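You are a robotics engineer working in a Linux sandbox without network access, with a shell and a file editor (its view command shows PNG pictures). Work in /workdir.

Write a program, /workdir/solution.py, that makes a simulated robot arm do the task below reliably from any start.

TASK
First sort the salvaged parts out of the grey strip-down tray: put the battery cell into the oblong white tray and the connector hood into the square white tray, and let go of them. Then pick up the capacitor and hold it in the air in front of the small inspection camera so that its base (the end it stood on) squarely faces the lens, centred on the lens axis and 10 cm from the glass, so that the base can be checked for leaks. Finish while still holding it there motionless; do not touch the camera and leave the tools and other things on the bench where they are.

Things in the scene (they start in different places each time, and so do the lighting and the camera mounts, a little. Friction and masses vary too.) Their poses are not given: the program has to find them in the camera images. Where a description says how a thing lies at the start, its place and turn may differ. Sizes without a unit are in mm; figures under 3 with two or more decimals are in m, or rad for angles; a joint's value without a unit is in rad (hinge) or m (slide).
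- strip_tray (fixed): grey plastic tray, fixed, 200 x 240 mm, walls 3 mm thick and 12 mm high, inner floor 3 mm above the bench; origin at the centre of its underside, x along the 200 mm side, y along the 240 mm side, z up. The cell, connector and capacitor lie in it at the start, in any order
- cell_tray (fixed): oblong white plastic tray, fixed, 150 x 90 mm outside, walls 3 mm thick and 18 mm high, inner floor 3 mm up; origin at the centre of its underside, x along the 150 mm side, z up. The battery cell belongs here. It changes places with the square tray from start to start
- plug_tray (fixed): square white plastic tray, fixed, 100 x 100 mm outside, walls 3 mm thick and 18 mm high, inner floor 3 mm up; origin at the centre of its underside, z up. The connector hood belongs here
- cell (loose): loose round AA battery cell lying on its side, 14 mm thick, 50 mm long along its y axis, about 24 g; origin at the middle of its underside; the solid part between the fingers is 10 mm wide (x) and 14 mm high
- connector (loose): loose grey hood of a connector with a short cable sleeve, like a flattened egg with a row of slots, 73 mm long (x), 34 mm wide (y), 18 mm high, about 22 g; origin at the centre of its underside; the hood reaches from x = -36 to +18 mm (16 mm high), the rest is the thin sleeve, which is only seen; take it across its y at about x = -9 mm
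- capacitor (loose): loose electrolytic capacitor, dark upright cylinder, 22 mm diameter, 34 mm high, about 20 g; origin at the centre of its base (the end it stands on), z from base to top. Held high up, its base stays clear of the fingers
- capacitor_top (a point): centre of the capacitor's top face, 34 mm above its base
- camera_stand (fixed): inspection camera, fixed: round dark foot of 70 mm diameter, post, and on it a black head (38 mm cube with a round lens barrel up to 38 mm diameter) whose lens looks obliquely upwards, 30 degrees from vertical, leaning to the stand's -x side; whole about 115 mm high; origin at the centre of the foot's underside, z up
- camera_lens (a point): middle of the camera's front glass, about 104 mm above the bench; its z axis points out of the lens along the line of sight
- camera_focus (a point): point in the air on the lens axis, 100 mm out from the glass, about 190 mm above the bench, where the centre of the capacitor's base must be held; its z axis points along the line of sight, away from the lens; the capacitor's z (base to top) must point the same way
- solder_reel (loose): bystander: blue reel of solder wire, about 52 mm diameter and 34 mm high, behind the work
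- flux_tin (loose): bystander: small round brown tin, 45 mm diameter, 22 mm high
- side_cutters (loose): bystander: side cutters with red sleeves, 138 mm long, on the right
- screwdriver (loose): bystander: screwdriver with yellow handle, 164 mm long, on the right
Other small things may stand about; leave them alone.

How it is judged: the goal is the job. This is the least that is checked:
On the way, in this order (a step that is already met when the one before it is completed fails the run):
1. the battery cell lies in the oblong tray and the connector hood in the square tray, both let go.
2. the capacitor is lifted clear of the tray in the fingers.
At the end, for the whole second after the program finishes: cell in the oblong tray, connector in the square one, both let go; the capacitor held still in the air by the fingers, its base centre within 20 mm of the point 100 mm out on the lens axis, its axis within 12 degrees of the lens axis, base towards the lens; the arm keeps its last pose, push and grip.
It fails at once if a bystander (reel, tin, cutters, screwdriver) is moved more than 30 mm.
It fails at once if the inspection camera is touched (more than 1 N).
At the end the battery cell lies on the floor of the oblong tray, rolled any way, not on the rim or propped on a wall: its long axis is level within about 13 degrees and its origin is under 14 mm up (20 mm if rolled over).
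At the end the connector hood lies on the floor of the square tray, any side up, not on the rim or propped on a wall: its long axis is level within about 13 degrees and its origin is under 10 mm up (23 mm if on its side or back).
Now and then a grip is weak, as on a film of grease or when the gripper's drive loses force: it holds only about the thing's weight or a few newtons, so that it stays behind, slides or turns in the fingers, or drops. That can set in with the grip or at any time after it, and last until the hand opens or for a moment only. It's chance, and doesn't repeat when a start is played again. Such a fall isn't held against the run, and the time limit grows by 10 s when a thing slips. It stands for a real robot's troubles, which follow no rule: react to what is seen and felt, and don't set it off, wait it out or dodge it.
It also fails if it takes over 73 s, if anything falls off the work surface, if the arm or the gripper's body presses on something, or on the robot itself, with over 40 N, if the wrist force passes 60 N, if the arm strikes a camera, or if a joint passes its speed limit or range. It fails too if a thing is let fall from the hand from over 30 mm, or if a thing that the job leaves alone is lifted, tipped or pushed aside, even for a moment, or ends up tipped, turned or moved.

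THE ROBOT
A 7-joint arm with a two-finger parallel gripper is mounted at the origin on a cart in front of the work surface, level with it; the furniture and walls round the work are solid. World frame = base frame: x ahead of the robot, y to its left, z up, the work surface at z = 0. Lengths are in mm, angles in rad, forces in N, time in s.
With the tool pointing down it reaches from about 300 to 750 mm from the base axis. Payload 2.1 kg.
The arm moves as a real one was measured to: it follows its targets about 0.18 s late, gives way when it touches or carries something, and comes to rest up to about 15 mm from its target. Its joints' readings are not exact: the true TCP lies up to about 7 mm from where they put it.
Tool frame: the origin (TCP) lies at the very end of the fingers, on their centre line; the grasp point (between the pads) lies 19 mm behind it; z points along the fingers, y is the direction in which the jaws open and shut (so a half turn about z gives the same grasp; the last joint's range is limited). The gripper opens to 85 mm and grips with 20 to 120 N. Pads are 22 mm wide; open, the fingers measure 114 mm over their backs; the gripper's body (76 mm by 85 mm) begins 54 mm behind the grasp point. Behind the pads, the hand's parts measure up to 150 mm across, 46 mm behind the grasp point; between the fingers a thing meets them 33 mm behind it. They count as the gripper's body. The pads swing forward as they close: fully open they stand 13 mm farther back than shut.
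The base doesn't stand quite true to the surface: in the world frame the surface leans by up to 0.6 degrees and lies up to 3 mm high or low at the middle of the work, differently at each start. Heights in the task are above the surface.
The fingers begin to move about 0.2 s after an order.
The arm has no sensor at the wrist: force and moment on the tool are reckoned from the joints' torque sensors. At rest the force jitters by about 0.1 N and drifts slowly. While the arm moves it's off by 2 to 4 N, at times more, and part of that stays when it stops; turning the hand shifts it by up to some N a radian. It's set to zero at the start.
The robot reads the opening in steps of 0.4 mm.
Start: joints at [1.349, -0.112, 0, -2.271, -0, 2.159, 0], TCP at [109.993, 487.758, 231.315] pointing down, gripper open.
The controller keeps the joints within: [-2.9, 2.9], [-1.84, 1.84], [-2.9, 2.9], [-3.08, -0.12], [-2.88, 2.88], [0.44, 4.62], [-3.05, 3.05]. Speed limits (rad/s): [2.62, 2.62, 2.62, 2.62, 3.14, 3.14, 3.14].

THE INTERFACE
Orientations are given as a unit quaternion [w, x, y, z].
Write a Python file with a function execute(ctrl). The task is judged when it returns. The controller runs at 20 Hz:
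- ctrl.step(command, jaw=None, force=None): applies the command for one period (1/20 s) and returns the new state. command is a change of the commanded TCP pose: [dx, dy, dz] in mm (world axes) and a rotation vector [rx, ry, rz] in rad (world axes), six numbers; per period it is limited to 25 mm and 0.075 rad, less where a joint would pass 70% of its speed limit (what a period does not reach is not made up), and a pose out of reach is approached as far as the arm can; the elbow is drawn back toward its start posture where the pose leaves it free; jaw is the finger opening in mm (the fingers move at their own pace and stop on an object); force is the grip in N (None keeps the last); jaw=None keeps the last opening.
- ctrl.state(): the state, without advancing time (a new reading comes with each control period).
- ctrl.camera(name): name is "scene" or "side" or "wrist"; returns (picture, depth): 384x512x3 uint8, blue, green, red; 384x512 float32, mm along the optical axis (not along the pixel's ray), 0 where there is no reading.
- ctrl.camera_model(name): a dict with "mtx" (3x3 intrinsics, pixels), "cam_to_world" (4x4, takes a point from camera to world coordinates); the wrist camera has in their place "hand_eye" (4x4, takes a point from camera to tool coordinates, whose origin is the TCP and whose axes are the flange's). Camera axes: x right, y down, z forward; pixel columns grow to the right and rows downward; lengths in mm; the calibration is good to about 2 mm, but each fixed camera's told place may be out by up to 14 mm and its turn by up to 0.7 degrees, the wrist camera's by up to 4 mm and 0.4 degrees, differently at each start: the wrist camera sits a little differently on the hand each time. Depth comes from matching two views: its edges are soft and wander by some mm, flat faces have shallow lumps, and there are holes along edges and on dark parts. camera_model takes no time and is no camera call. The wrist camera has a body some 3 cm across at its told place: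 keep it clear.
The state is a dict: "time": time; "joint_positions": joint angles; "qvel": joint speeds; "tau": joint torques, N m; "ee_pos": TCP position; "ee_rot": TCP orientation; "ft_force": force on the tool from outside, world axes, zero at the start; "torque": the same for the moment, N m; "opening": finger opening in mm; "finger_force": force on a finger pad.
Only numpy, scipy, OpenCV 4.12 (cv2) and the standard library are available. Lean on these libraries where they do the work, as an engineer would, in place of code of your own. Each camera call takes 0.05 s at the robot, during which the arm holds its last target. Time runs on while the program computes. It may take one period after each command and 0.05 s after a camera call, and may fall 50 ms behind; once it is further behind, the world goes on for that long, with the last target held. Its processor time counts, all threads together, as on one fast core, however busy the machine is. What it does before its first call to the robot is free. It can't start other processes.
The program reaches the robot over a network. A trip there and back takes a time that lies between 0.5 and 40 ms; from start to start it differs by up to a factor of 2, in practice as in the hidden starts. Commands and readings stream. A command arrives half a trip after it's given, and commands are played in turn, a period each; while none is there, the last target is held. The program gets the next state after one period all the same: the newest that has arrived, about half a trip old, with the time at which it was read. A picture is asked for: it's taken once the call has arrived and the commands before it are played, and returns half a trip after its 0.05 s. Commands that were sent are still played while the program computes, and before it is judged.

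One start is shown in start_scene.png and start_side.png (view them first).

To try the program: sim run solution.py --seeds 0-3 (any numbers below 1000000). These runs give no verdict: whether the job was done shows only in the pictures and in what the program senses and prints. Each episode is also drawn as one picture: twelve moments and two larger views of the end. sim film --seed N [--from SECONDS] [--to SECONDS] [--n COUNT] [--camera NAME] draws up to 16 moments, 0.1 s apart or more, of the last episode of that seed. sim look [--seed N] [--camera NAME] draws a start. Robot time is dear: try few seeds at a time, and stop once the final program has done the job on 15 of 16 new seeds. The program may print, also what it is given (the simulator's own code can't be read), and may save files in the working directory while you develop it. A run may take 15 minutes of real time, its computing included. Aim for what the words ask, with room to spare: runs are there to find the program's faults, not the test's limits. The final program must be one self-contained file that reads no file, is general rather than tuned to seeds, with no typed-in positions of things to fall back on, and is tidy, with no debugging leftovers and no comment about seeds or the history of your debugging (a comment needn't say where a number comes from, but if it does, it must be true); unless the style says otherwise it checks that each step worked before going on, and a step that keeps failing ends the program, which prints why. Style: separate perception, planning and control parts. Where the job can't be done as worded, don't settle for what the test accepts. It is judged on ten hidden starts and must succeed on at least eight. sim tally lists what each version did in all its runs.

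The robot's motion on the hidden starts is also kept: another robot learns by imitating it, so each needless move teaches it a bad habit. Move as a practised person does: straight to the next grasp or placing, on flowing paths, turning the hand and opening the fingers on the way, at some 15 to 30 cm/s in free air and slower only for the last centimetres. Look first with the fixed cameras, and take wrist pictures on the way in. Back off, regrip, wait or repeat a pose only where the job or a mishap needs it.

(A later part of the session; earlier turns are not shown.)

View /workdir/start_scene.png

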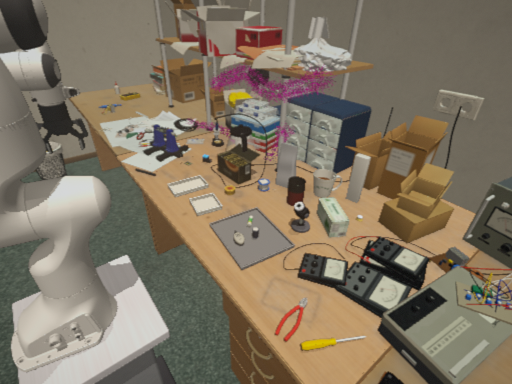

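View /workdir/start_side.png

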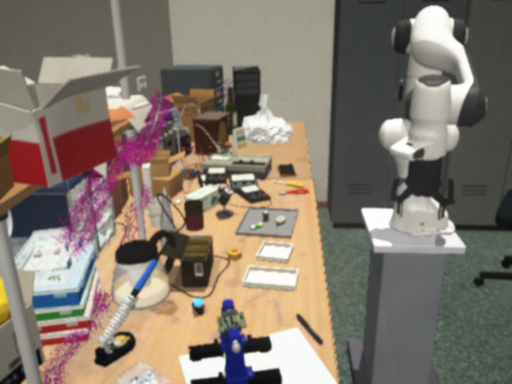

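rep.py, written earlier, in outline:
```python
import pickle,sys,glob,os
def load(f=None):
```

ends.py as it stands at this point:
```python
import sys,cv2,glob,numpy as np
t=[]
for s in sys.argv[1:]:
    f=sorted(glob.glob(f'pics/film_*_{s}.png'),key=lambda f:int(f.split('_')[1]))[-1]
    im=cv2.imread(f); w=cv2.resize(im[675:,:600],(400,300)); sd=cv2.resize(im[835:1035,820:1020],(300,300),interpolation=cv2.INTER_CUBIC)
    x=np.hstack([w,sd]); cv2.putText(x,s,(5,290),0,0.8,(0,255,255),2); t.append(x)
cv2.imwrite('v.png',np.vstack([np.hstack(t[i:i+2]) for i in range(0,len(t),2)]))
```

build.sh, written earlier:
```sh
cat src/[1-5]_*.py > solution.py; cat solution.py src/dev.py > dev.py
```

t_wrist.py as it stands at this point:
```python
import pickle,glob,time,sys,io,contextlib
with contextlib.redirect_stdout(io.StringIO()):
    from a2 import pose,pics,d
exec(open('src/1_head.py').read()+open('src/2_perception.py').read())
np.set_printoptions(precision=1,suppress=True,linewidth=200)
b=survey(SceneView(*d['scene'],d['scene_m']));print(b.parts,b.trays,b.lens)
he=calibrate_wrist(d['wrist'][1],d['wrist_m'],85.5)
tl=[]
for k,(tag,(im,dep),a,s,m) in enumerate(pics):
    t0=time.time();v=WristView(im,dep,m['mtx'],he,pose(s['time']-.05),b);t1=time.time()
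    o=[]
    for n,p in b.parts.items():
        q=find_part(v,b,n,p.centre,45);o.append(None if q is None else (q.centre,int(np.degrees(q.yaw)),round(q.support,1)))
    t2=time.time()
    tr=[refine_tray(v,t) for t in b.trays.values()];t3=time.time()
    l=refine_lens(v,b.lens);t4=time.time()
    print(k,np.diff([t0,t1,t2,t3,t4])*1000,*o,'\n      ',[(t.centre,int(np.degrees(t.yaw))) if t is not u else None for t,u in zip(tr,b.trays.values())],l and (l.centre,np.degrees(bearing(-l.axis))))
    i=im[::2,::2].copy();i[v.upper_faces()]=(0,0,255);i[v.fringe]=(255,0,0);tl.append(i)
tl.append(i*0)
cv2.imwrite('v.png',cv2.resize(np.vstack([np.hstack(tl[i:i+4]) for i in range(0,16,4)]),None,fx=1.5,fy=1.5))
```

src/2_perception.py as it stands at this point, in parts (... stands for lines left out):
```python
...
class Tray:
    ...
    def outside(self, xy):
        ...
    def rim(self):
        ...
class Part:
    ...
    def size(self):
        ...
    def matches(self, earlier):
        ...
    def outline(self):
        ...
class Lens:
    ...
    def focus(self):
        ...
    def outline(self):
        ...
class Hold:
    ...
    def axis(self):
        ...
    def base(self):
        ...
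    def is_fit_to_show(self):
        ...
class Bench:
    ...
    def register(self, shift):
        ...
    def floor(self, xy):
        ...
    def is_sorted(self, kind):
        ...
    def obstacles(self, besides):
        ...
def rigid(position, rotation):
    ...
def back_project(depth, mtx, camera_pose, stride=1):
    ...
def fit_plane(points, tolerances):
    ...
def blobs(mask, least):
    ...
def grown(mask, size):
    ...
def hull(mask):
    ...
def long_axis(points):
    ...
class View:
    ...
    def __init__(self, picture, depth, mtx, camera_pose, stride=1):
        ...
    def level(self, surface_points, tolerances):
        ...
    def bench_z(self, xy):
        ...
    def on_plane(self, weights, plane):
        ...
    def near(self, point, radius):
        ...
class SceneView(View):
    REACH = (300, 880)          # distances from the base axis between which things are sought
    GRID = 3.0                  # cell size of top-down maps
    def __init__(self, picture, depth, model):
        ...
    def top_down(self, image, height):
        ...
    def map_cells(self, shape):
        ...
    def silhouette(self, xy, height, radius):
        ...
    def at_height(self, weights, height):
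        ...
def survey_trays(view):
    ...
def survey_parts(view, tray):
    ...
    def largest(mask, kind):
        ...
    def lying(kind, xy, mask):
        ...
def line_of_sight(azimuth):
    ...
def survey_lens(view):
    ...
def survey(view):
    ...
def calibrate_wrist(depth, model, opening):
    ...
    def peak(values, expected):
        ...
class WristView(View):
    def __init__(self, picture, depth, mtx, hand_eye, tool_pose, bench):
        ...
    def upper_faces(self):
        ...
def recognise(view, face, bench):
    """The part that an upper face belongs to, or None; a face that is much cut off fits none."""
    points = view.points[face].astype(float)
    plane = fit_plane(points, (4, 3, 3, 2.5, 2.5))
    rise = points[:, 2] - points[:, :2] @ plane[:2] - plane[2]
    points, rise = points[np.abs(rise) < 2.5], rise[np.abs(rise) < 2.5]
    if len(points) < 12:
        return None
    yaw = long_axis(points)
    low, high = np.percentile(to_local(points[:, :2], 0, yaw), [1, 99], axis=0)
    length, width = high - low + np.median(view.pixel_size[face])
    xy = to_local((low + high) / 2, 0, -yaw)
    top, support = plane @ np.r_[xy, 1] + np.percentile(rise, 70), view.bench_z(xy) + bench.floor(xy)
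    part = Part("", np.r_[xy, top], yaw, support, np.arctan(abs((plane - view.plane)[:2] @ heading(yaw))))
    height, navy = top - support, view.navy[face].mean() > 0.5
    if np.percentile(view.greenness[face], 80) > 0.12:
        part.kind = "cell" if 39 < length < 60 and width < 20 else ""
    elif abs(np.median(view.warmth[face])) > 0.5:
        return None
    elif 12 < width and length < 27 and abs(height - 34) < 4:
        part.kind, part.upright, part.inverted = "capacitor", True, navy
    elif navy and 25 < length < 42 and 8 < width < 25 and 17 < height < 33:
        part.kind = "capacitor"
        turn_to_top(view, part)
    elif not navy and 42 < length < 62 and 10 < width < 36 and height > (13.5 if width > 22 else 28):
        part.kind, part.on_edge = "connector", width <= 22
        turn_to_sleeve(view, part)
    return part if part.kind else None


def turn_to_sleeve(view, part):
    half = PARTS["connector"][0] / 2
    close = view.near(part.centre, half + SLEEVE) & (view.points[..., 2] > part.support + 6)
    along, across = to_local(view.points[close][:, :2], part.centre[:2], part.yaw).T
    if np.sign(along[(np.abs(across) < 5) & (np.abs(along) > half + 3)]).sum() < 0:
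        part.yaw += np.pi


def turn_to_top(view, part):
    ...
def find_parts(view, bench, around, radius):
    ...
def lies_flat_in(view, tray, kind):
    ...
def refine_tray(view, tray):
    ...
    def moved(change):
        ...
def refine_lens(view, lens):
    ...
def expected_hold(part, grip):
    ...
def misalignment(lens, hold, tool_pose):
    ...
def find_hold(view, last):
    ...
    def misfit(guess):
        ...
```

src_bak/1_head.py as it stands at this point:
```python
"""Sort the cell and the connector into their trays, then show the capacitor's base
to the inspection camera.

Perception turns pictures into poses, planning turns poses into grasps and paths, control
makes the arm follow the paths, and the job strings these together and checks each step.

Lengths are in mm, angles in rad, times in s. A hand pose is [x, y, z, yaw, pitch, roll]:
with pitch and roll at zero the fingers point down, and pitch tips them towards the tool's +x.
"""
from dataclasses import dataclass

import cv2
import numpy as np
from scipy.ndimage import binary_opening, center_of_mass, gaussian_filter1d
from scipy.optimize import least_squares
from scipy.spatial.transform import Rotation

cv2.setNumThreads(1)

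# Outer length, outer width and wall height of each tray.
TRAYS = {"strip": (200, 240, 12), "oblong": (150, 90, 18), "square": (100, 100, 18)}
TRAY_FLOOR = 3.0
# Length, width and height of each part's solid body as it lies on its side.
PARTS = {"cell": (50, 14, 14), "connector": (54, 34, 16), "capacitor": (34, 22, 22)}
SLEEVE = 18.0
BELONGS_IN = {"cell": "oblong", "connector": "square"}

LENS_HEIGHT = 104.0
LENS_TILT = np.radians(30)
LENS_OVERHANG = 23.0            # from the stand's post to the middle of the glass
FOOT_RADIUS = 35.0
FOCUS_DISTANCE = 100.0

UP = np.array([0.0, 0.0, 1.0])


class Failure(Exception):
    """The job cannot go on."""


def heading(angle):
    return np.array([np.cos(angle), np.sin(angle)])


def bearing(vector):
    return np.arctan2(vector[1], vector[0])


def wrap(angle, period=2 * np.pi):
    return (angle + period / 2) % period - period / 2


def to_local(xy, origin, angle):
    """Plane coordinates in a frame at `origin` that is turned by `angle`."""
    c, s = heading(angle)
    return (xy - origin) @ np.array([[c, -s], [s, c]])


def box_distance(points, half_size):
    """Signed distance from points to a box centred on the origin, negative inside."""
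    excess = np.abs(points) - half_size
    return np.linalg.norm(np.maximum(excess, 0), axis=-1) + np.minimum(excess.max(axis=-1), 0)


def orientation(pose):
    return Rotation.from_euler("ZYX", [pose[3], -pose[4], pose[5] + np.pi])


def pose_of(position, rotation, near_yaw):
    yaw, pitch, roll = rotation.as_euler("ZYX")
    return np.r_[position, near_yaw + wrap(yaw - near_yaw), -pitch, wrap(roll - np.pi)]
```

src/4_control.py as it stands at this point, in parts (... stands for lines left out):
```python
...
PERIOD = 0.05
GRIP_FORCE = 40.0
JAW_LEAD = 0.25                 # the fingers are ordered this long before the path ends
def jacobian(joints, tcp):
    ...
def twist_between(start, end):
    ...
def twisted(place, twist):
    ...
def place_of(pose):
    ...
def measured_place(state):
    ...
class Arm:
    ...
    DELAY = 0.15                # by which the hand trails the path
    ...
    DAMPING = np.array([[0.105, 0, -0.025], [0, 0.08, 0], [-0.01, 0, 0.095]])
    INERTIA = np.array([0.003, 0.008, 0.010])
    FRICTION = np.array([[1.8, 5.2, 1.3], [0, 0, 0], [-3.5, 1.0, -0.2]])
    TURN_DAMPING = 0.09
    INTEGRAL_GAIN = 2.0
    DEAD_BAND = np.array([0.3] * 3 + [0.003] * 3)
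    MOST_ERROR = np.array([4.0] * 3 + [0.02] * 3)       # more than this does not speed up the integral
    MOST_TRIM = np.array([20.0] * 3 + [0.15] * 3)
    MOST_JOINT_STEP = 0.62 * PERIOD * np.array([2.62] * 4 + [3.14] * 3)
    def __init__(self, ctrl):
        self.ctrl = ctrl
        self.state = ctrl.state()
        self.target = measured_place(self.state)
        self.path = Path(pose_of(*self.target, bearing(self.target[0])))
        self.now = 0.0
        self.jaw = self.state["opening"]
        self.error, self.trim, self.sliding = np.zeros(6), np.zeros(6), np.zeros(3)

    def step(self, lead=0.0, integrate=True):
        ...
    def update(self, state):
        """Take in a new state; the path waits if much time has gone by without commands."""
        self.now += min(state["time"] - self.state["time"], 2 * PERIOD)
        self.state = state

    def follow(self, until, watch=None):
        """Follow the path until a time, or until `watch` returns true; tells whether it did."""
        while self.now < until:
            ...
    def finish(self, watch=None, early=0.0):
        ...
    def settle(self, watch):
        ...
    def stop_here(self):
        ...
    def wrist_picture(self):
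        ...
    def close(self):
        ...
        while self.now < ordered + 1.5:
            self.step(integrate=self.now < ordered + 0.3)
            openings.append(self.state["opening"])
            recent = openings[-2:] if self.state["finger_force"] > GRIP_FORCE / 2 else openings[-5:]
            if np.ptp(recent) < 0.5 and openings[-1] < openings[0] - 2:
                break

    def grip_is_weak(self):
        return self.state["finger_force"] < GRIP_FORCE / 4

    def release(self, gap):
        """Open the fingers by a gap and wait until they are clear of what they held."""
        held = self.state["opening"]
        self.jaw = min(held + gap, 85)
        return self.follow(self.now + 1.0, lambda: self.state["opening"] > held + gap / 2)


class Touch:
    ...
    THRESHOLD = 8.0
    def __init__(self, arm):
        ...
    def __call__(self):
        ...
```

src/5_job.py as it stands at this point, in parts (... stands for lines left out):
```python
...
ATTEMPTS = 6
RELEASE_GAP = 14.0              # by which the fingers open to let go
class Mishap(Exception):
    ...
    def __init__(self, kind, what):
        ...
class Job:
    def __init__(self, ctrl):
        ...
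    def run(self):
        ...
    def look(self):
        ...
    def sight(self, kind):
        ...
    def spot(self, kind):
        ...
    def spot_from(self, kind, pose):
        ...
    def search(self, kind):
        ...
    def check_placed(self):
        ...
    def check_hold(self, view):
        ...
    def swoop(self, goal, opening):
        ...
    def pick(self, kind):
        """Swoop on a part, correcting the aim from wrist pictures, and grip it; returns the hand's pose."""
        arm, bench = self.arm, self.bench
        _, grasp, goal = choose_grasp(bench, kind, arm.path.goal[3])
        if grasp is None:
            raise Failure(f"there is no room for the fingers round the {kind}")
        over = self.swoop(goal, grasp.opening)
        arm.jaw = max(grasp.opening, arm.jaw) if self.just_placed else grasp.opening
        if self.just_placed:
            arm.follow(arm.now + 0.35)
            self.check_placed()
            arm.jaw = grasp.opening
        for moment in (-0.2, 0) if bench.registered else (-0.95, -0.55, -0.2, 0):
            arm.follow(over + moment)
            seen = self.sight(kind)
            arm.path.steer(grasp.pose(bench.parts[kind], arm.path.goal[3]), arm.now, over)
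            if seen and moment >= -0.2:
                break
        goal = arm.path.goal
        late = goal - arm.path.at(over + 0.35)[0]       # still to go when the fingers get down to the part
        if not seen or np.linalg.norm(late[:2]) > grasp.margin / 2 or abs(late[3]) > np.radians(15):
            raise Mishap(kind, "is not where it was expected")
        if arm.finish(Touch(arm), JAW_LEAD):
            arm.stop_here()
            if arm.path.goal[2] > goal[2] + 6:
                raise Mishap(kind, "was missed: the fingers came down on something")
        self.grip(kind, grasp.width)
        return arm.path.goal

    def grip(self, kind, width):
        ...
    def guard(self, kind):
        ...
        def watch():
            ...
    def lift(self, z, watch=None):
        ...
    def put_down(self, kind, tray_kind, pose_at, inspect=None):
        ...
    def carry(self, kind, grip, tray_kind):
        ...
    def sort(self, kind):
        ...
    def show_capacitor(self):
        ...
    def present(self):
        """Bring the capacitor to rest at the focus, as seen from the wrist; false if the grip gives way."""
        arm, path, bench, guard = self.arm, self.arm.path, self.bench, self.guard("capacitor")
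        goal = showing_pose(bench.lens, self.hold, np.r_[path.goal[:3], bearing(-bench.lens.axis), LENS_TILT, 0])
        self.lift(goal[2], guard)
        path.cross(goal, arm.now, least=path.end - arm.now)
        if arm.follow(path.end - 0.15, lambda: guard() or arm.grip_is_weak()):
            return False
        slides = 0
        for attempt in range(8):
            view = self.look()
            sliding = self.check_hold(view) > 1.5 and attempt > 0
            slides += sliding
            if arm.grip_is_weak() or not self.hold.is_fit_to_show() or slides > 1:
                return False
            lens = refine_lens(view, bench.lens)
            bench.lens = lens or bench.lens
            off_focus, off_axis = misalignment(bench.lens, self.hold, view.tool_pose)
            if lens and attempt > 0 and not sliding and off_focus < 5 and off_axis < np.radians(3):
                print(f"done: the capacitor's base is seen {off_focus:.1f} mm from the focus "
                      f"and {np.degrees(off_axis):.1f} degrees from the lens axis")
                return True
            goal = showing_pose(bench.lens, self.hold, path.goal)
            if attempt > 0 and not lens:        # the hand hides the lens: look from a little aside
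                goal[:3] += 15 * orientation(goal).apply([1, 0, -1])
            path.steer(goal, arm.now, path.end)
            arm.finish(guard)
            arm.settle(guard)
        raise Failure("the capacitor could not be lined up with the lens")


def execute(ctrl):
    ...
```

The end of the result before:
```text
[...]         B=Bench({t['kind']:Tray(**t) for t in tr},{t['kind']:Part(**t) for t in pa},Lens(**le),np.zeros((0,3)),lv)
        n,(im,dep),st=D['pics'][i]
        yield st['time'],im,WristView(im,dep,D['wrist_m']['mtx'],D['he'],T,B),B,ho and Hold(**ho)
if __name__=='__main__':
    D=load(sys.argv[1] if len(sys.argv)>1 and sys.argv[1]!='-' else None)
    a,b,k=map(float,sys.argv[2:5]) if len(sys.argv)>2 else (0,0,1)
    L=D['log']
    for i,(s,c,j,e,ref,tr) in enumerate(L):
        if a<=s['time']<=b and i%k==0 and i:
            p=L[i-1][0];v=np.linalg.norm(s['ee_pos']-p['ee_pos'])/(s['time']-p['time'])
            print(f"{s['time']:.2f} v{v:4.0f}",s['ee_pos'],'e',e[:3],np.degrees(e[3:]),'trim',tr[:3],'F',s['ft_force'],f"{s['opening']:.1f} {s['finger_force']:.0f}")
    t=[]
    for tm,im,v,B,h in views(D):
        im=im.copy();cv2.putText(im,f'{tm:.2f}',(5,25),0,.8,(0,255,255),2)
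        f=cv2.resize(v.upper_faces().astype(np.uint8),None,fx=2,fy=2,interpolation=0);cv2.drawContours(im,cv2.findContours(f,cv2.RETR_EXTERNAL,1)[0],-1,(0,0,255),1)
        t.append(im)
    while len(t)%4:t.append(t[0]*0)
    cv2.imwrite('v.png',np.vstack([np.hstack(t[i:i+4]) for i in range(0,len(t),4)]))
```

```bash
cd /workdir && cat > t_hold.py <<'E'
from rep import *
rng=np.random.default_rng(0)
for f in sorted(glob.glob('data/r*.pkl'),key=os.path.getmtime):
    D=load(f)
    if 'views' not in D or not D['views']: continue
    L=D['log']; ff=np.array([s[0]['finger_force'] for s in L]); jaw=np.array([s[2] for s in L],float); z=np.array([s[0]['ee_pos'][2] for s in L]); op=np.array([s[0]['opening'] for s in L])
    m=(jaw==0)&(z>30)&(op>8)
    print(f,'force',np.round([ff[m].min(),ff[m].max()],1) if m.any() else None)
    try: V=list(views(D))
    except Exception as e: print('  ',e); continue
    for tm,im,v,B,h in V:
        if h is None or v.tool_pose[2,3]<170 or abs(h.angle)>0.3: continue
        x,y,z=cv2.split(v.in_tool)
        strip = v.at_hand & (np.abs(y) < 4) & (z > -48) & (np.abs(x) < 35)
        if strip.sum()<25: continue
        sec=np.c_[x[strip],z[strip]].astype(float); half=np.array([17,11])
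        mis=lambda g: box_distance(to_local(sec,g[:2],g[2]/20-np.pi/2),half)
        st=np.r_[h.centre[[0,2]],20*h.angle]
        fs=[least_squares(mis,st+[0,0,t],loss='cauchy',f_scale=1.0,max_nfev=20) for t in (0,-8,8)]
        print('   ',round(tm,1),strip.sum(),'prior',st,[(tuple(np.round([q.x[0],q.x[1],np.degrees(q.x[2]/20),q.cost],1).tolist())) for q in fs])
E
python3 t_hold.py 2>&1 | cut -c1-190
```

```text
data/r215211065.pkl force [39.1 40.7]
    23.1 298 prior [ 0.  -5.7  0. ] [(2.9, -6.3, -0.3, 41.9), (2.9, -6.3, -0.3, 41.9), (2.9, -6.3, -0.3, 41.9)]
    23.7 300 prior [ 2.9 -6.3 -0.1] [(2.8, -6.3, -0.4, 30.9), (2.8, -6.3, -0.5, 30.9), (2.8, -6.3, -0.5, 30.9)]
    25.1 288 prior [ 2.8 -6.3 -0.2] [(2.9, -6.3, -0.7, 37.4), (2.9, -6.3, -0.7, 37.4), (2.9, -6.3, -0.7, 37.4)]
    25.7 287 prior [ 2.9 -6.3 -0.2] [(2.8, -6.3, -0.5, 47.3), (2.8, -6.3, -0.6, 47.3), (2.8, -6.3, -0.5, 47.3)]
data/r215433553.pkl force [39.1 41. ]
    19.4 299 prior [ 0.  -5.5  0. ] [(-2.1, -5.7, -0.7, 37.6), (-2.1, -5.7, -0.7, 37.6), (-2.1, -5.7, -0.5, 37.7)]
    20.4 306 prior [-2.1 -5.7 -0.2] [(-2.0, -5.6, -0.8, 38.9), (-2.0, -5.6, -0.8, 38.9), (-2.0, -5.6, -0.8, 38.9)]
    21.8 303 prior [-2.  -5.6 -0.3] [(-2.1, -5.8, 0.1, 39.7), (-2.1, -5.8, 0.1, 39.7), (-2.1, -5.8, 0.1, 39.7)]
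data/r215576388.pkl force [39.1 40.1]
    20.4 297 prior [-0.  -5.9  0. ] [(-0.9, -6.6, -2.0, 57.0), (-0.9, -6.5, -1.8, 57.0), (-0.9, -6.5, -1.8, 57.0)]
    21.3 300 prior [-0.9 -6.6 -0.7] [(-0.9, -6.5, -2.1, 44.2), (-0.9, -6.5, -2.1, 44.2), (-0.9, -6.5, -2.1, 44.2)]
data/r215577834.pkl force [ 3.7 40.1]
    18.9 288 prior [-0.  -5.8  0. ] [(-1.0, -5.0, -0.8, 42.7), (-1.0, -5.0, -0.8, 42.7), (-1.0, -5.0, -0.8, 42.7)]
    19.7 282 prior [-1.  -5.  -0.3] [(-1.0, -4.9, -0.6, 44.7), (-1.0, -4.9, -0.6, 44.7), (-1.0, -4.9, -0.5, 44.7)]
    20.8 287 prior [-1.  -4.9 -0.2] [(-0.9, -4.9, -0.6, 44.8), (-0.9, -4.9, -0.6, 44.8), (-0.9, -4.9, -0.6, 44.8)]
data/r215579210.pkl force [39.1 40.8]
    19.4 291 prior [-0.  -5.5  0. ] [(-1.0, -4.9, -1.4, 45.4), (-1.0, -4.9, -1.4, 45.4), (-1.0, -4.9, -1.4, 45.4)]
    20.4 285 prior [-1.  -4.9 -0.5] [(-1.0, -4.9, -1.2, 49.9), (-1.0, -4.9, -1.2, 49.9), (-1.0, -4.9, -1.2, 49.9)]
data/r215583155.pkl force [39.1 40.5]
    21.8 284 prior [ 0. -6.  0.] [(-0.6, -6.4, -1.0, 37.9), (-0.6, -6.4, -1.0, 37.9), (-0.6, -6.4, -1.0, 37.9)]
    22.6 261 prior [-0.6 -6.4 -0.4] [(-0.4, -6.3, -0.9, 41.6), (-0.4, -6.3, -0.9, 41.6), (-0.4, -6.3, -0.9, 41.6)]
    23.6 297 prior [-0.4 -6.3 -0.3] [(-0.6, -6.3, -0.8, 52.1), (-0.6, -6.3, -1.0, 52.1), (-0.6, -6.3, -0.8, 52.1)]
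data/r215783467.pkl force [ 0. 41.]
data/r215795852.pkl force [ 0. 40.]
data/r215920420.pkl force [39.1 39.1]
data/r216285981.pkl force [ 0.  40.6]
    36.5 284 prior [-0.  -5.4  0. ] [(1.5, -5.8, -1.8, 43.5), (1.5, -5.8, -1.8, 43.5), (1.5, -5.8, -1.8, 43.5)]
    38.0 268 prior [ 1.5 -5.8 -0.6] [(1.5, -5.6, -0.8, 47.2), (1.5, -5.6, -0.8, 47.2), (1.5, -5.6, -0.8, 47.2)]
data/r216291921.pkl force [ 0.  40.7]
    40.6 277 prior [ 0.  -5.3  0. ] [(0.3, -5.2, -1.1, 48.0), (0.3, -5.2, -1.1, 48.0), (0.3, -5.2, -1.1, 48.0)]
    41.5 284 prior [ 0.3 -5.2 -0.4] [(0.3, -5.1, -1.5, 43.6), (0.3, -5.1, -1.5, 43.6), (0.3, -5.1, -1.5, 43.6)]
data/r216419326.pkl force [ 0.  40.6]
    19.3 267 prior [-0.  -5.4  0. ] [(-0.2, -4.5, -2.2, 33.6), (-0.2, -4.5, -2.2, 33.6), (-0.2, -4.5, -2.1, 33.6)]
    20.5 284 prior [-0.2 -4.5 -0.7] [(-0.2, -4.4, -1.3, 41.5), (-0.2, -4.4, -1.3, 41.5), (-0.2, -4.4, -1.3, 41.5)]
data/r216430597.pkl force [ 0.  40.8]
    24.8 296 prior [ 0.  -5.5  0. ] [(0.5, -5.1, -0.4, 52.3), (0.5, -5.1, -0.4, 52.3), (0.5, -5.1, -0.4, 52.3)]
    25.6 311 prior [ 0.5 -5.1 -0.1] [(0.7, -5.2, -0.1, 49.1), (0.7, -5.2, -0.1, 49.1), (0.7, -5.2, -0.0, 49.1)]
data/r216482255.pkl force [0.  6.3]
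data/r216498763.pkl force [ 0.  41.5]
    20.5 297 prior [-0.  -5.4  0. ] [(0.1, -5.3, -1.1, 41.6), (0.1, -5.3, -1.1, 41.6), (0.1, -5.3, -1.1, 41.6)]
    21.9 302 prior [ 0.1 -5.3 -0.4] [(0.0, -5.2, -0.6, 33.1), (0.0, -5.2, -0.6, 33.1), (0.0, -5.2, -0.6, 33.1)]
data/r217015052.pkl force [39.1 40.2]
    20.0 288 prior [-0.  -5.9  0. ] [(1.0, -5.9, -0.4, 31.9), (1.0, -5.9, -0.4, 31.9), (1.0, -5.9, -0.4, 31.9)]
    21.1 292 prior [ 1.  -5.9 -0.2] [(1.0, -6.0, -0.5, 45.0), (1.0, -6.0, -0.5, 45.0), (1.0, -6.0, -0.5, 45.0)]
data/r217019488.pkl force [39.  40.1]
    19.6 301 prior [-0.  -5.8  0. ] [(1.9, -4.5, -0.7, 40.1), (1.9, -4.5, -0.7, 40.1), (1.9, -4.5, -0.7, 40.1)]
    20.5 304 prior [ 1.9 -4.5 -0.2] [(1.7, -4.6, -0.8, 44.2), (1.7, -4.6, -0.8, 44.2), (1.7, -4.6, -0.8, 44.2)]
data/r217021632.pkl force [39.  40.7]
    21.7 283 prior [ 0.  -5.6  0. ] [(0.8, -5.8, -0.6, 42.4), (0.8, -5.8, -0.6, 42.4), (0.8, -5.8, -0.6, 42.4)]
    22.5 306 prior [ 0.8 -5.8 -0.2] [(0.7, -5.8, -0.3, 36.7), (0.7, -5.8, -0.3, 36.7), (0.7, -5.8, -0.3, 36.7)]
data/r217023617.pkl force [ 4.9 40.7]
    20.6 313 prior [ 0.  -5.9  0. ] [(0.8, -5.6, -0.7, 35.6), (0.8, -5.6, -0.7, 35.6), (0.8, -5.6, -0.7, 35.6)]
    21.6 310 prior [ 0.8 -5.6 -0.3] [(0.8, -5.6, -0.7, 46.9), (0.8, -5.6, -0.7, 46.9), (0.8, -5.6, -0.7, 46.9)]
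data/r217121948.pkl force [ 0.  40.9]
    23.8 294 prior [ 0.  -5.8  0. ] [(1.1, -3.8, -1.4, 40.7), (1.1, -3.8, -1.0, 40.8), (1.1, -3.8, -1.0, 40.8)]
    24.7 296 prior [ 1.1 -3.8 -0.5] [(1.2, -3.8, -0.2, 46.8), (1.2, -3.8, -0.2, 46.8), (1.2, -3.8, -0.2, 46.8)]
data/r217204470.pkl force [ 2. 44.]
    19.7 271 prior [-0.  -5.6  0. ] [(1.0, -5.3, -1.1, 39.3), (1.0, -5.3, -1.1, 39.3), (1.0, -5.3, -1.1, 39.3)]
    27.0 286 prior [ 0.  -5.8  0. ] [(-0.6, -5.2, -0.9, 33.0), (-0.6, -5.2, -0.7, 33.1), (-0.6, -5.2, -0.9, 33.0)]
    27.8 245 prior [-0.6 -5.2 -0.3] [(-0.4, -5.3, -1.6, 38.2), (-0.4, -5.3, -1.6, 38.2), (-0.4, -5.3, -1.6, 38.2)]
data/r217304277.pkl force [ 0.  40.5]
    28.5 319 prior [ 0.  -5.7  0. ] [(0.2, -6.1, -0.5, 54.3), (0.2, -6.1, -0.5, 54.3), (0.2, -6.1, -0.3, 54.3)]
    29.4 309 prior [ 0.2 -6.1 -0.2] [(0.0, -6.1, -0.8, 43.1), (0.0, -6.1, -1.0, 43.2), (0.0, -6.1, -0.8, 43.1)]
data/r217640397.pkl force [39.1 42.1]
    22.4 327 prior [ 0.  -5.7  0. ] [(0.6, -6.4, -1.5, 50.1), (0.6, -6.4, -1.5, 50.1), (0.6, -6.4, -1.5, 50.1)]
    23.3 323 prior [ 0.6 -6.4 -0.5] [(0.5, -6.4, -1.2, 44.4), (0.5, -6.4, -1.2, 44.4), (0.5, -6.4, -1.2, 44.4)]
data/r217725930.pkl force [39.  40.7]
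    18.7 309 prior [-0.  -5.8  0. ] [(1.0, -5.6, -0.6, 45.0), (1.0, -5.6, -0.6, 45.0), (1.0, -5.6, -0.6, 45.0)]
    19.7 315 prior [ 1.  -5.6 -0.2] [(0.9, -5.6, -0.9, 45.2), (0.9, -5.6, -0.9, 45.2), (0.9, -5.6, -0.9, 45.2)]
```

```bash
cd /workdir && cat > t_ff.py <<'E'
from rep import *
for f in ('data/r215577834.pkl','data/r217023617.pkl'):
    L=load(f)['log']; print(f)
    for i,s in enumerate(L):
        w=[q[2]==0 and q[0]['ee_pos'][2]>30 and q[0]['finger_force']<30 for q in L[max(i-2,0):i+3]]
        if any(w): print('  ',round(s[0]['time'],2),s[0]['ee_pos'],round(s[0]['opening'],1),round(s[0]['finger_force'],1),s[2])
E
python3 t_ff.py | head -120
```

```text
data/r215577834.pkl
   6.74 [567.7 224.7  49. ] 9.6 40.1 0.0
   6.79 [567.2 224.   43.3] 9.6 40.0 0.0
   6.84 [566.7 223.4  38. ] 10.4 13.8 0.0
   6.89 [566.3 223.   33.1] 10.8 3.7 0.0
   6.94 [566.  222.9  28.9] 10.8 2.4 0.0
   6.99 [566.1 222.9  25.3] 9.2 45.2 0.0
data/r217023617.pkl
   5.65 [562.1  35.2  45. ] 30.8 38.8 0.0
   5.7 [561.1  38.8  53. ] 30.8 32.9 0.0
   5.75 [560.1  43.7  60.8] 32.7 4.9 0.0
   5.8 [558.8  49.9  68.4] 30.8 39.4 0.0
   5.85 [557.4  57.7  75.4] 30.8 39.5 0.0
```

```bash
cd /workdir && python3 - <<'E'
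def sub(f,a,b):
    s=open(f).read(); assert s.count(a)==1,(f,a,s.count(a)); open(f,'w').write(s.replace(a,b))
P='src/2_perception.py'; L='src/3_planning.py'; C='src/4_control.py'; J='src/5_job.py'; H='src/1_head.py'
sub(P,'''        part.kind = "cell" if 39 < length < 60 and width < 20 else ""
''','''        if 25 < length < CELL_FACE:
            length = complete_cell(view, face, part, length)
        part.kind = "cell" if 39 < length < 60 and width < 20 else ""
''')
sub(P,'''def turn_to_sleeve(view, part):''','''def complete_cell(view, face, part, length):
    """Add the end of the cell that a finger hides, if one does; returns the length of its upper face."""
    cut = view.points[face & grown(view.at_hand, 13)][:, :2]
    along = to_local(cut, part.centre[:2], part.yaw)[:, 0]
    if len(cut) == 0 or abs(along.mean()) < length / 8:
        return length
    part.centre[:2] += heading(part.yaw) * np.sign(along.mean()) * (CELL_FACE - length) / 2
    return CELL_FACE


def turn_to_sleeve(view, part):''')
sub(H,"SLEEVE = 18.0\n","SLEEVE = 18.0\nCELL_FACE = 47.0                # length of the cell's upper face as the wrist camera sees it\n")
sub(C,'''        self.jaw = self.state["opening"]
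''','''        self.jaw = self.state["opening"]
        self.firm_at = -np.inf      # when the fingers last pressed hard enough to hold a part
''')
sub(C,'''        self.state = state

''','''        self.state = state
        if state["finger_force"] > GRIP_FORCE / 4:
            self.firm_at = self.now

''')
sub(C,'''    def grip_is_weak(self):
        return self.state["finger_force"] < GRIP_FORCE / 4
''','''    def grip_is_weak(self):
        return self.now > self.firm_at

    def grip_stays_weak(self):
        return self.now > self.firm_at + 0.5
''')
sub(J,"lambda: guard() or arm.grip_is_weak()","lambda: guard() or arm.grip_stays_weak()")
sub(J,"""            if arm.grip_is_weak() or not self.hold""","""            if arm.grip_stays_weak() or not self.hold""")
sub(J,"""            if lens and attempt > 0 and not sliding and off_focus < 5 and off_axis < np.radians(3):
""","""            steady = attempt > 0 and not sliding and not arm.grip_is_weak()
            if lens and steady and off_focus < 5 and off_axis < np.radians(3):
""")
sub(J,"""        for moment in (-0.2, 0) if bench.registered else (-0.95, -0.55, -0.2, 0):
            arm.follow(over + moment)
            seen = self.sight(kind)
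            arm.path.steer(grasp.pose(bench.parts[kind], arm.path.goal[3]), arm.now, over)
            if seen and moment >= -0.2:
                break
""","""        seen = []
        for moment in (-0.2, 0) if bench.registered else (-0.95, -0.55, -0.2, 0):
            arm.follow(over + moment)
            seen.append(self.sight(kind))
            arm.path.steer(grasp.pose(bench.parts[kind], arm.path.goal[3]), arm.now, over)
            if seen[-1] and moment >= -0.2:
                break
""")
sub(J,"if not seen or np.linalg","if not any(seen) or np.linalg")
E
sh build.sh; awk 'length>120{print FILENAME": "FNR": "length}' src/[1-5]*
cat > t_cell.py <<'E'
from rep import *
_c=complete_cell
import rep
for f in sorted(glob.glob('data/r*.pkl'),key=os.path.getmtime):
    D=load(f); out=[]
    for tm,im,v,B,h in views(D):
        for face in blobs(v.upper_faces()&v.valid,15):
            if face.sum()<2500 and np.percentile(v.greenness[face],80)>.12 and B.trays['strip'].outside(v.points[face][:,:2].mean(0))<0:
                p=v.points[face].astype(float); yaw=long_axis(p); lo,hi=np.percentile(to_local(p[:,:2],0,yaw),[1,99],axis=0)
                q=recognise(v,face,B); cut=(face&grown(v.at_hand,13)).any()
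                out.append(f"{tm:.1f}:L{(hi-lo)[0]+np.median(v.pixel_size[face]):.0f}{'c' if cut else ''}"+(f"({q.centre[0]:.0f},{q.centre[1]:.0f})" if q else '(-)'))
    print(f[-13:-4],' '.join(out))
E
python3 t_cell.py
```

```text
215211065 3.2:L45(581,-47) 3.5:L48(580,-47) 3.9:L47(578,-47)
215433553 3.2:L44(528,50) 3.5:L48(525,51)
215576388 2.8:L45(528,27) 3.2:L46(527,25) 3.5:L47(527,24)
215577834 3.1:L45(530,10) 3.5:L49c(528,11)
215579210 2.6:L22(-) 2.9:L50(535,-13) 3.3:L45(534,-13) 9.3:L48c(534,-15)
215583155 3.0:L43(558,-57) 3.4:L45(557,-60) 3.8:L49(556,-59)
215783467 2.7:L22(-) 3.0:L51(535,-13) 3.4:L44(533,-12) 9.4:L48c(534,-15) 10.7:L46(533,-14) 11.2:L47(533,-15)
215795852 2.8:L45(528,27) 3.2:L47(527,25) 3.6:L47(527,24)
215920420 2.8:L45c(527,25) 3.6:L48(526,24) 19.8:L45(525,22) 21.5:L45(526,25)
216285981 3.7:L50(533,-14)
216291921 3.2:L51(527,25) 3.6:L55c(527,23) 3.9:L16c(-) 11.5:L49c(527,24)
216419326 2.7:L48(528,86) 3.1:L47(527,83) 3.5:L29c(527,81) 10.4:L50c(529,81)
216430597 2.7:L50(548,23) 3.1:L33c(548,21) 3.5:L50c(546,20)
216482255 3.4:L45(456,-61) 3.7:L23c(-)
216498763 3.1:L45(541,-20) 3.5:L47(541,-20) 3.9:L48c(539,-19)
217015052 2.9:L19(-) 3.2:L44(509,28) 3.6:L50(507,30)
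217019488 2.9:L47(527,-18) 3.3:L47(529,-23) 3.7:L49c(528,-22)
217021632 3.2:L45(534,40) 3.6:L50(533,38) 4.0:L45c(533,37) 12.0:L50(534,40)
217023617 3.1:L45(522,113) 3.5:L49(522,113) 3.9:L50c(520,112) 11.2:L47c(520,115)
217121948 2.6:L50(557,124) 3.0:L54c(557,121) 3.3:L49(555,121)
217204470 2.8:L48(586,45) 3.2:L51(585,42) 3.5:L52c(584,43)
217304277 3.5:L45(456,-61) 3.8:L26c(454,-62) 19.8:L48c(456,-61)
217640397 3.3:L45(565,86) 3.7:L32c(566,85) 3.8:L34c(565,84) 5.2:L49(567,83) 5.6:L47c(567,84)
217725930 3.0:L45(472,59) 3.3:L45(471,59) 9.9:L50c(473,61)
```

```bash
cd /workdir && (cat dev.py; sed -n '/^def hook/,$p' weak.py) > weak2.py && sim run weak2.py --seeds 208 | grep -v drawn; sim run solution.py --seeds 300-303 | grep -v drawn && python3 ends.py 300 301 302 303
```

View /workdir/v.png

```text
seed 208: ran (30.04 s, 0.65 s of it while the program computed)
  peaks (forces smoothed over 0.04 s; joint_speed as a share of its limit): {'wrist_N': 4.96, 'joint_speed': 0.4}
  printed:
    WEAK at 19.6
    23.0 s: the capacitor was set down for a new grip, as its grip was giving way
    done: the capacitor's base is seen 3.0 mm from the focus and 1.6 degrees from the lens axis
    azimuth scene/wrist [3.2 8.5] Hold(centre=array([-0.5,  0. , -5.3]), angle=np.float64(-0.020880501960042326))
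    data/r217920453.pkl
1 run
seed 300: ran (22.81 s, 0.87 s of it while the program computed)
  peaks (forces smoothed over 0.04 s; joint_speed as a share of its limit): {'wrist_N': 5.43, 'joint_speed': 0.35}
  printed:
    done: the capacitor's base is seen 2.6 mm from the focus and 1.3 degrees from the lens axis
seed 301: ran (23.02 s, 0.69 s of it while the program computed)
  peaks (forces smoothed over 0.04 s; joint_speed as a share of its limit): {'wrist_N': 5.94, 'joint_speed': 0.38}
  printed:
    done: the capacitor's base is seen 2.6 mm from the focus and 1.0 degrees from the lens axis
seed 302: ran (22.32 s, 0.67 s of it while the program computed)
  peaks (forces smoothed over 0.04 s; joint_speed as a share of its limit): {'wrist_N': 5.14, 'joint_speed': 0.33}
  printed:
    done: the capacitor's base is seen 4.6 mm from the focus and 0.6 degrees from the lens axis
seed 303: ran (21.92 s, 0.76 s of it while the program computed)
  peaks (forces smoothed over 0.04 s; joint_speed as a share of its limit): {'wrist_N': 5.52, 'joint_speed': 0.36}
  printed:
    done: the capacitor's base is seen 3.4 mm from the focus and 0.9 degrees from the lens axis
4 run
```

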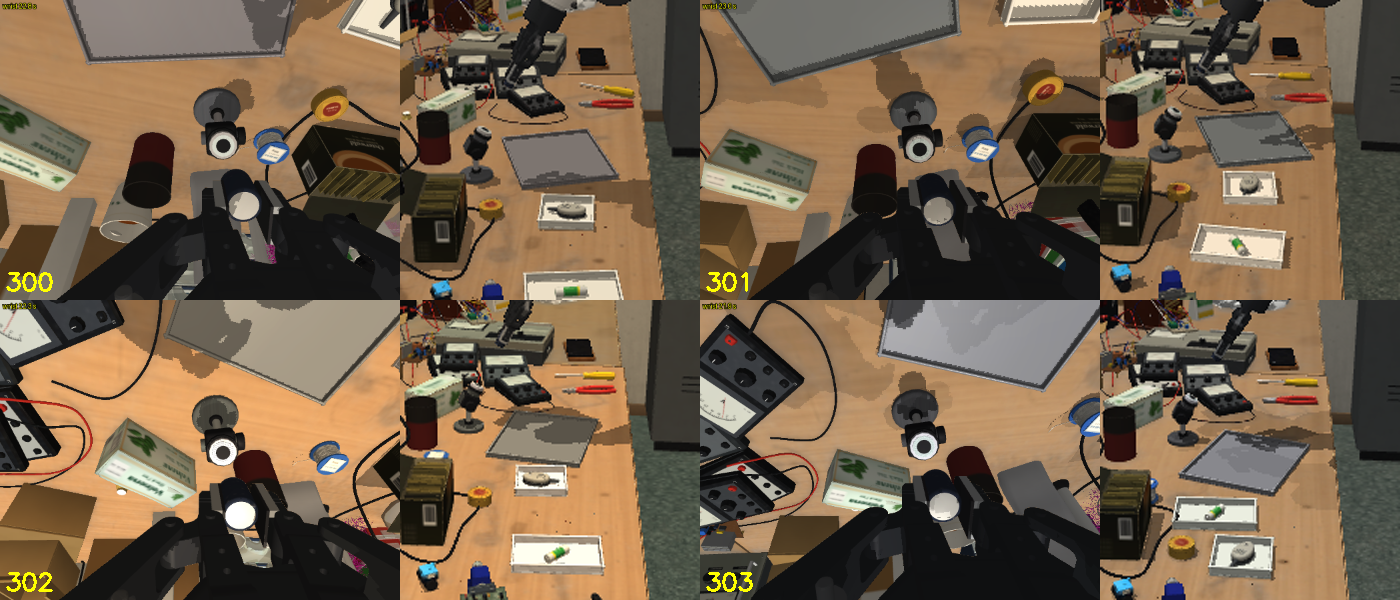

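```bash
cd /workdir && sim run solution.py --seeds 304-309 | grep -v drawn && python3 ends.py 304 305 306 307 308 309
```

View /workdir/v.png

```text
seed 304: ran (27.31 s, 0.56 s of it while the program computed)
  peaks (forces smoothed over 0.04 s; joint_speed as a share of its limit): {'wrist_N': 5.01, 'joint_speed': 0.54}
  printed:
    19.6 s: the capacitor was set down for a new grip, as its grip was giving way
    done: the capacitor's base is seen 3.6 mm from the focus and 0.3 degrees from the lens axis
seed 305: ran (21.6 s, 0.54 s of it while the program computed)
  peaks (forces smoothed over 0.04 s; joint_speed as a share of its limit): {'wrist_N': 5.91, 'joint_speed': 0.37}
  printed:
    done: the capacitor's base is seen 4.2 mm from the focus and 0.9 degrees from the lens axis
seed 306: ran (22.28 s, 0.56 s of it while the program computed)
  peaks (forces smoothed over 0.04 s; joint_speed as a share of its limit): {'wrist_N': 5.88, 'joint_speed': 0.45}
  printed:
    done: the capacitor's base is seen 3.3 mm from the focus and 0.6 degrees from the lens axis
seed 307: ran (23.47 s, 0.54 s of it while the program computed)
  peaks (forces smoothed over 0.04 s; joint_speed as a share of its limit): {'wrist_N': 4.89, 'joint_speed': 0.25}
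  printed:
    done: the capacitor's base is seen 0.8 mm from the focus and 0.3 degrees from the lens axis
seed 308: ran (20.95 s, 0.52 s of it while the program computed)
  peaks (forces smoothed over 0.04 s; joint_speed as a share of its limit): {'wrist_N': 5.32, 'joint_speed': 0.35}
  printed:
    done: the capacitor's base is seen 2.2 mm from the focus and 0.6 degrees from the lens axis
seed 309: ran (22.38 s, 0.55 s of it while the program computed)
  peaks (forces smoothed over 0.04 s; joint_speed as a share of its limit): {'wrist_N': 5.81, 'joint_speed': 0.38}
  printed:
    done: the capacitor's base is seen 2.3 mm from the focus and 0.7 degrees from the lens axis
6 run
```

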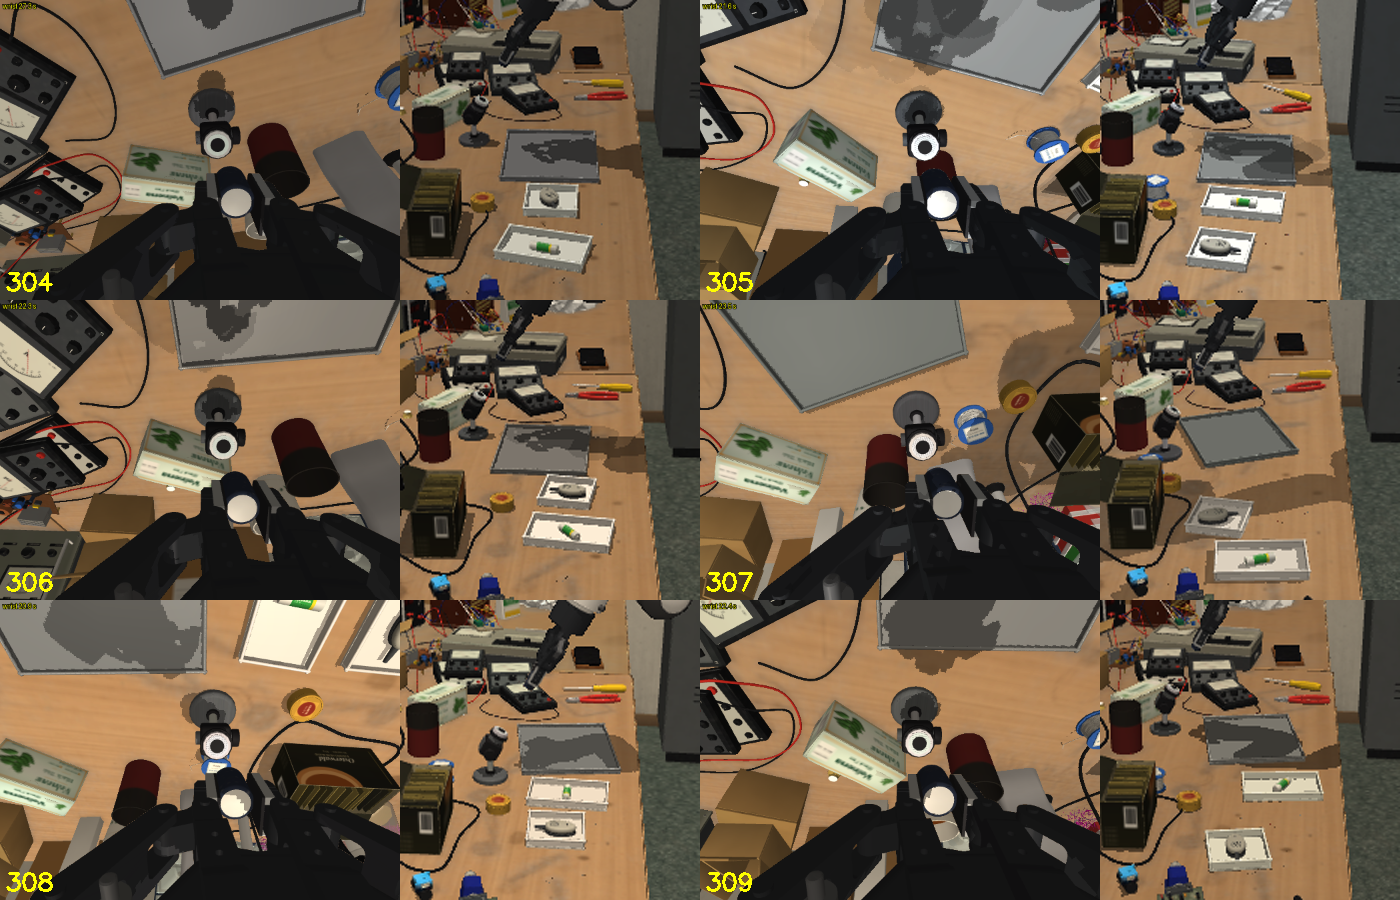

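```bash
cd /workdir && sim film --seed 304 --from 16 --to 20.5 --n 16 --camera wrist; sim run solution.py --seeds 310-315 | grep -v drawn && python3 ends.py 310 311 312 313 314 315; ls pics/part*304*
```

View /workdir/v.png

```text
picture: /workdir/pics/part_3_304.png
seed 310: ran (22.02 s, 0.54 s of it while the program computed)
  peaks (forces smoothed over 0.04 s; joint_speed as a share of its limit): {'wrist_N': 7.36, 'joint_speed': 0.41}
  printed:
    done: the capacitor's base is seen 3.2 mm from the focus and 1.5 degrees from the lens axis
seed 311: ran (23.26 s, 0.61 s of it while the program computed)
  peaks (forces smoothed over 0.04 s; joint_speed as a share of its limit): {'wrist_N': 6.55, 'joint_speed': 0.4}
  printed:
    done: the capacitor's base is seen 2.5 mm from the focus and 0.7 degrees from the lens axis
seed 312: ran (23.27 s, 0.5 s of it while the program computed)
  peaks (forces smoothed over 0.04 s; joint_speed as a share of its limit): {'wrist_N': 5.46, 'joint_speed': 0.38}
  printed:
    done: the capacitor's base is seen 0.6 mm from the focus and 1.3 degrees from the lens axis
seed 313: ran (23.22 s, 0.53 s of it while the program computed)
  peaks (forces smoothed over 0.04 s; joint_speed as a share of its limit): {'wrist_N': 5.28, 'joint_speed': 0.49}
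  printed:
    done: the capacitor's base is seen 3.1 mm from the focus and 0.5 degrees from the lens axis
seed 314: ran (23.54 s, 0.56 s of it while the program computed)
  peaks (forces smoothed over 0.04 s; joint_speed as a share of its limit): {'wrist_N': 5.89, 'joint_speed': 0.31}
  printed:
    done: the capacitor's base is seen 3.0 mm from the focus and 1.0 degrees from the lens axis
seed 315: ran (22.87 s, 0.56 s of it while the program computed)
  peaks (forces smoothed over 0.04 s; joint_speed as a share of its limit): {'wrist_N': 5.61, 'joint_speed': 0.38}
  printed:
    done: the capacitor's base is seen 4.7 mm from the focus and 0.9 degrees from the lens axis
6 run
pics/part_3_304.png
```

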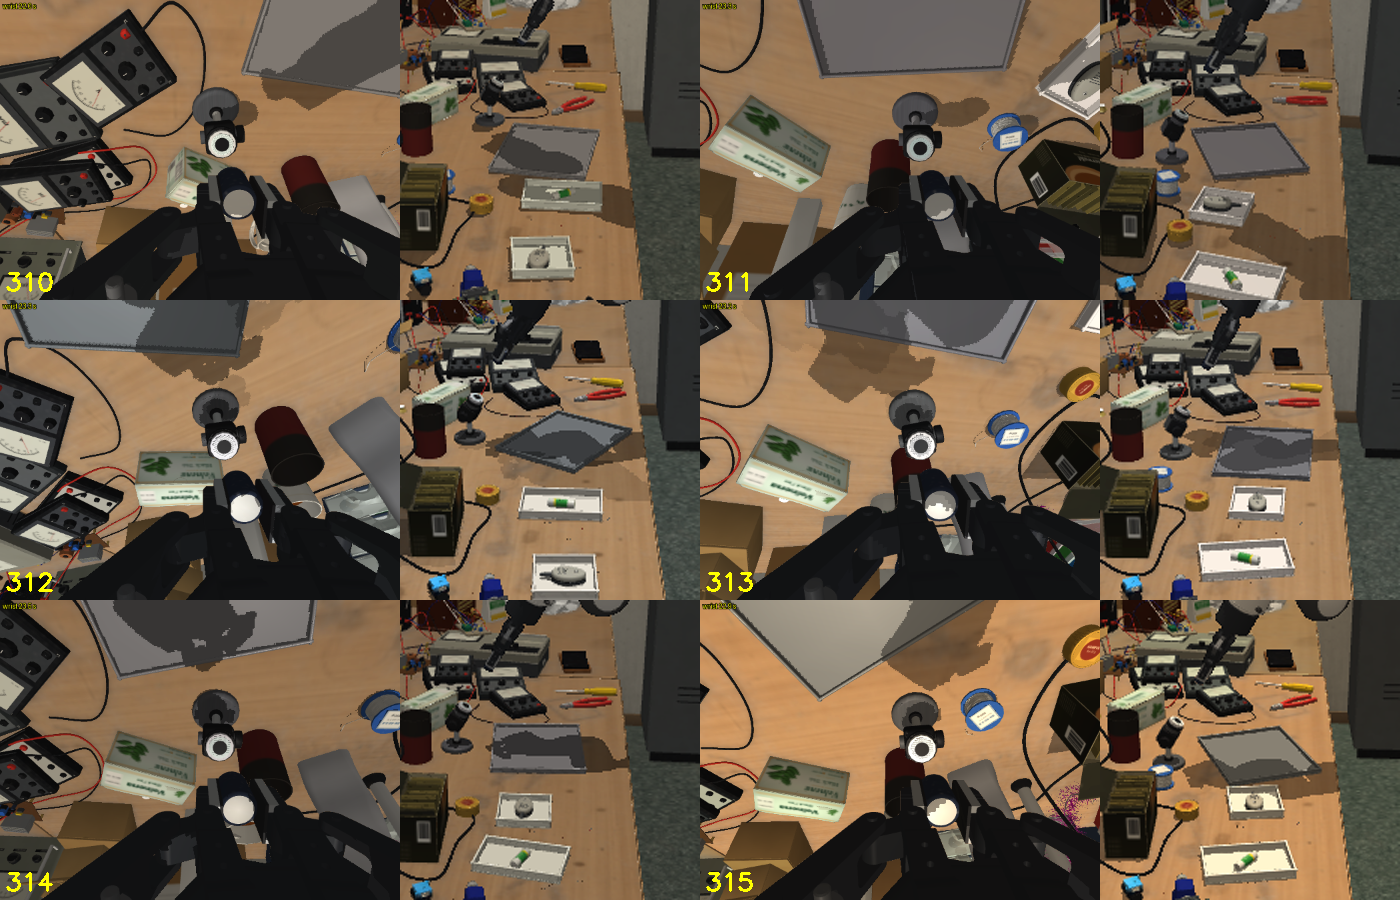

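View /workdir/pics/part_3_304.png

```bash
cd /workdir && sim tally | tail -9; grep -nE "seed|pickle|open\(|TODO|debug" solution.py; python3 -c "import ast;ast.parse(open('solution.py').read())"; wc -l solution.py
```

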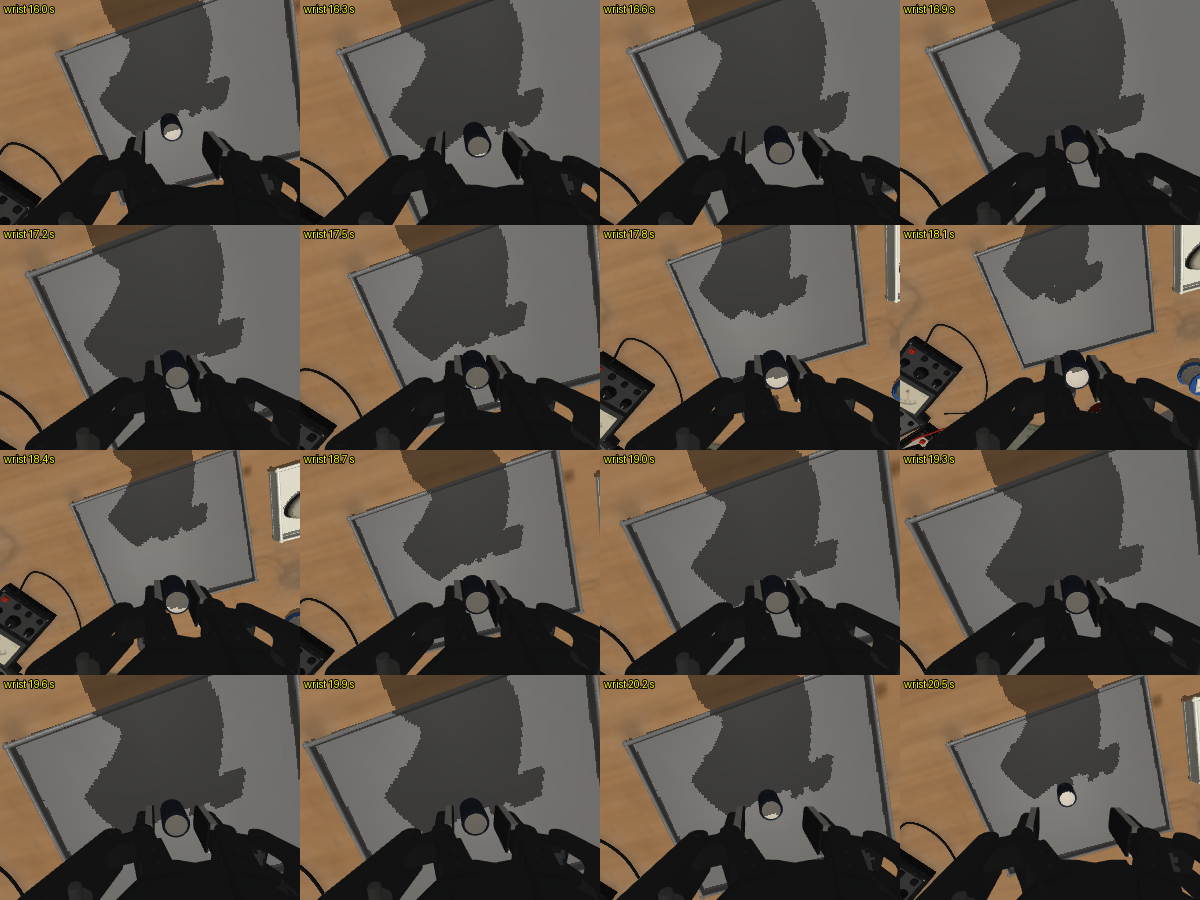

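```text
version 10, drop1.py: 2 runs, on seeds 6-7; peak wrist force 7 N, highest fall 75 mm, largest shift of a thing to be left alone 0 mm
version 11, drop.py: 2 runs, on seeds 8-9; peak wrist force 6 N, highest fall 61 mm, largest shift of a thing to be left alone 0 mm
version 12, dev.py: 6 runs, on seeds 150-153,205,208; peak wrist force 6 N, highest fall 1 mm, largest shift of a thing to be left alone 0 mm
version 13, drop_a.py: 1 runs, on seeds 154; peak wrist force 6 N, highest fall 10 mm, largest shift of a thing to be left alone 0 mm
version 14, weak.py: 1 runs, on seeds 155; peak wrist force 5 N, highest fall 0 mm, largest shift of a thing to be left alone 0 mm
version 15, drop.py: 1 runs, on seeds 9; peak wrist force 7 N, highest fall 52 mm, largest shift of a thing to be left alone 0 mm
version 16, solution.py: 10 runs, on seeds 200-209; peak wrist force 6 N, highest fall 1 mm, largest shift of a thing to be left alone 0 mm
version 17, weak2.py: 1 runs, on seeds 208; peak wrist force 5 N, highest fall 0 mm, largest shift of a thing to be left alone 0 mm
version 18, solution.py as it stands: 16 runs, on seeds 300-315; peak wrist force 7 N, highest fall 1 mm, largest shift of a thing to be left alone 0 mm
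1323 solution.py
```

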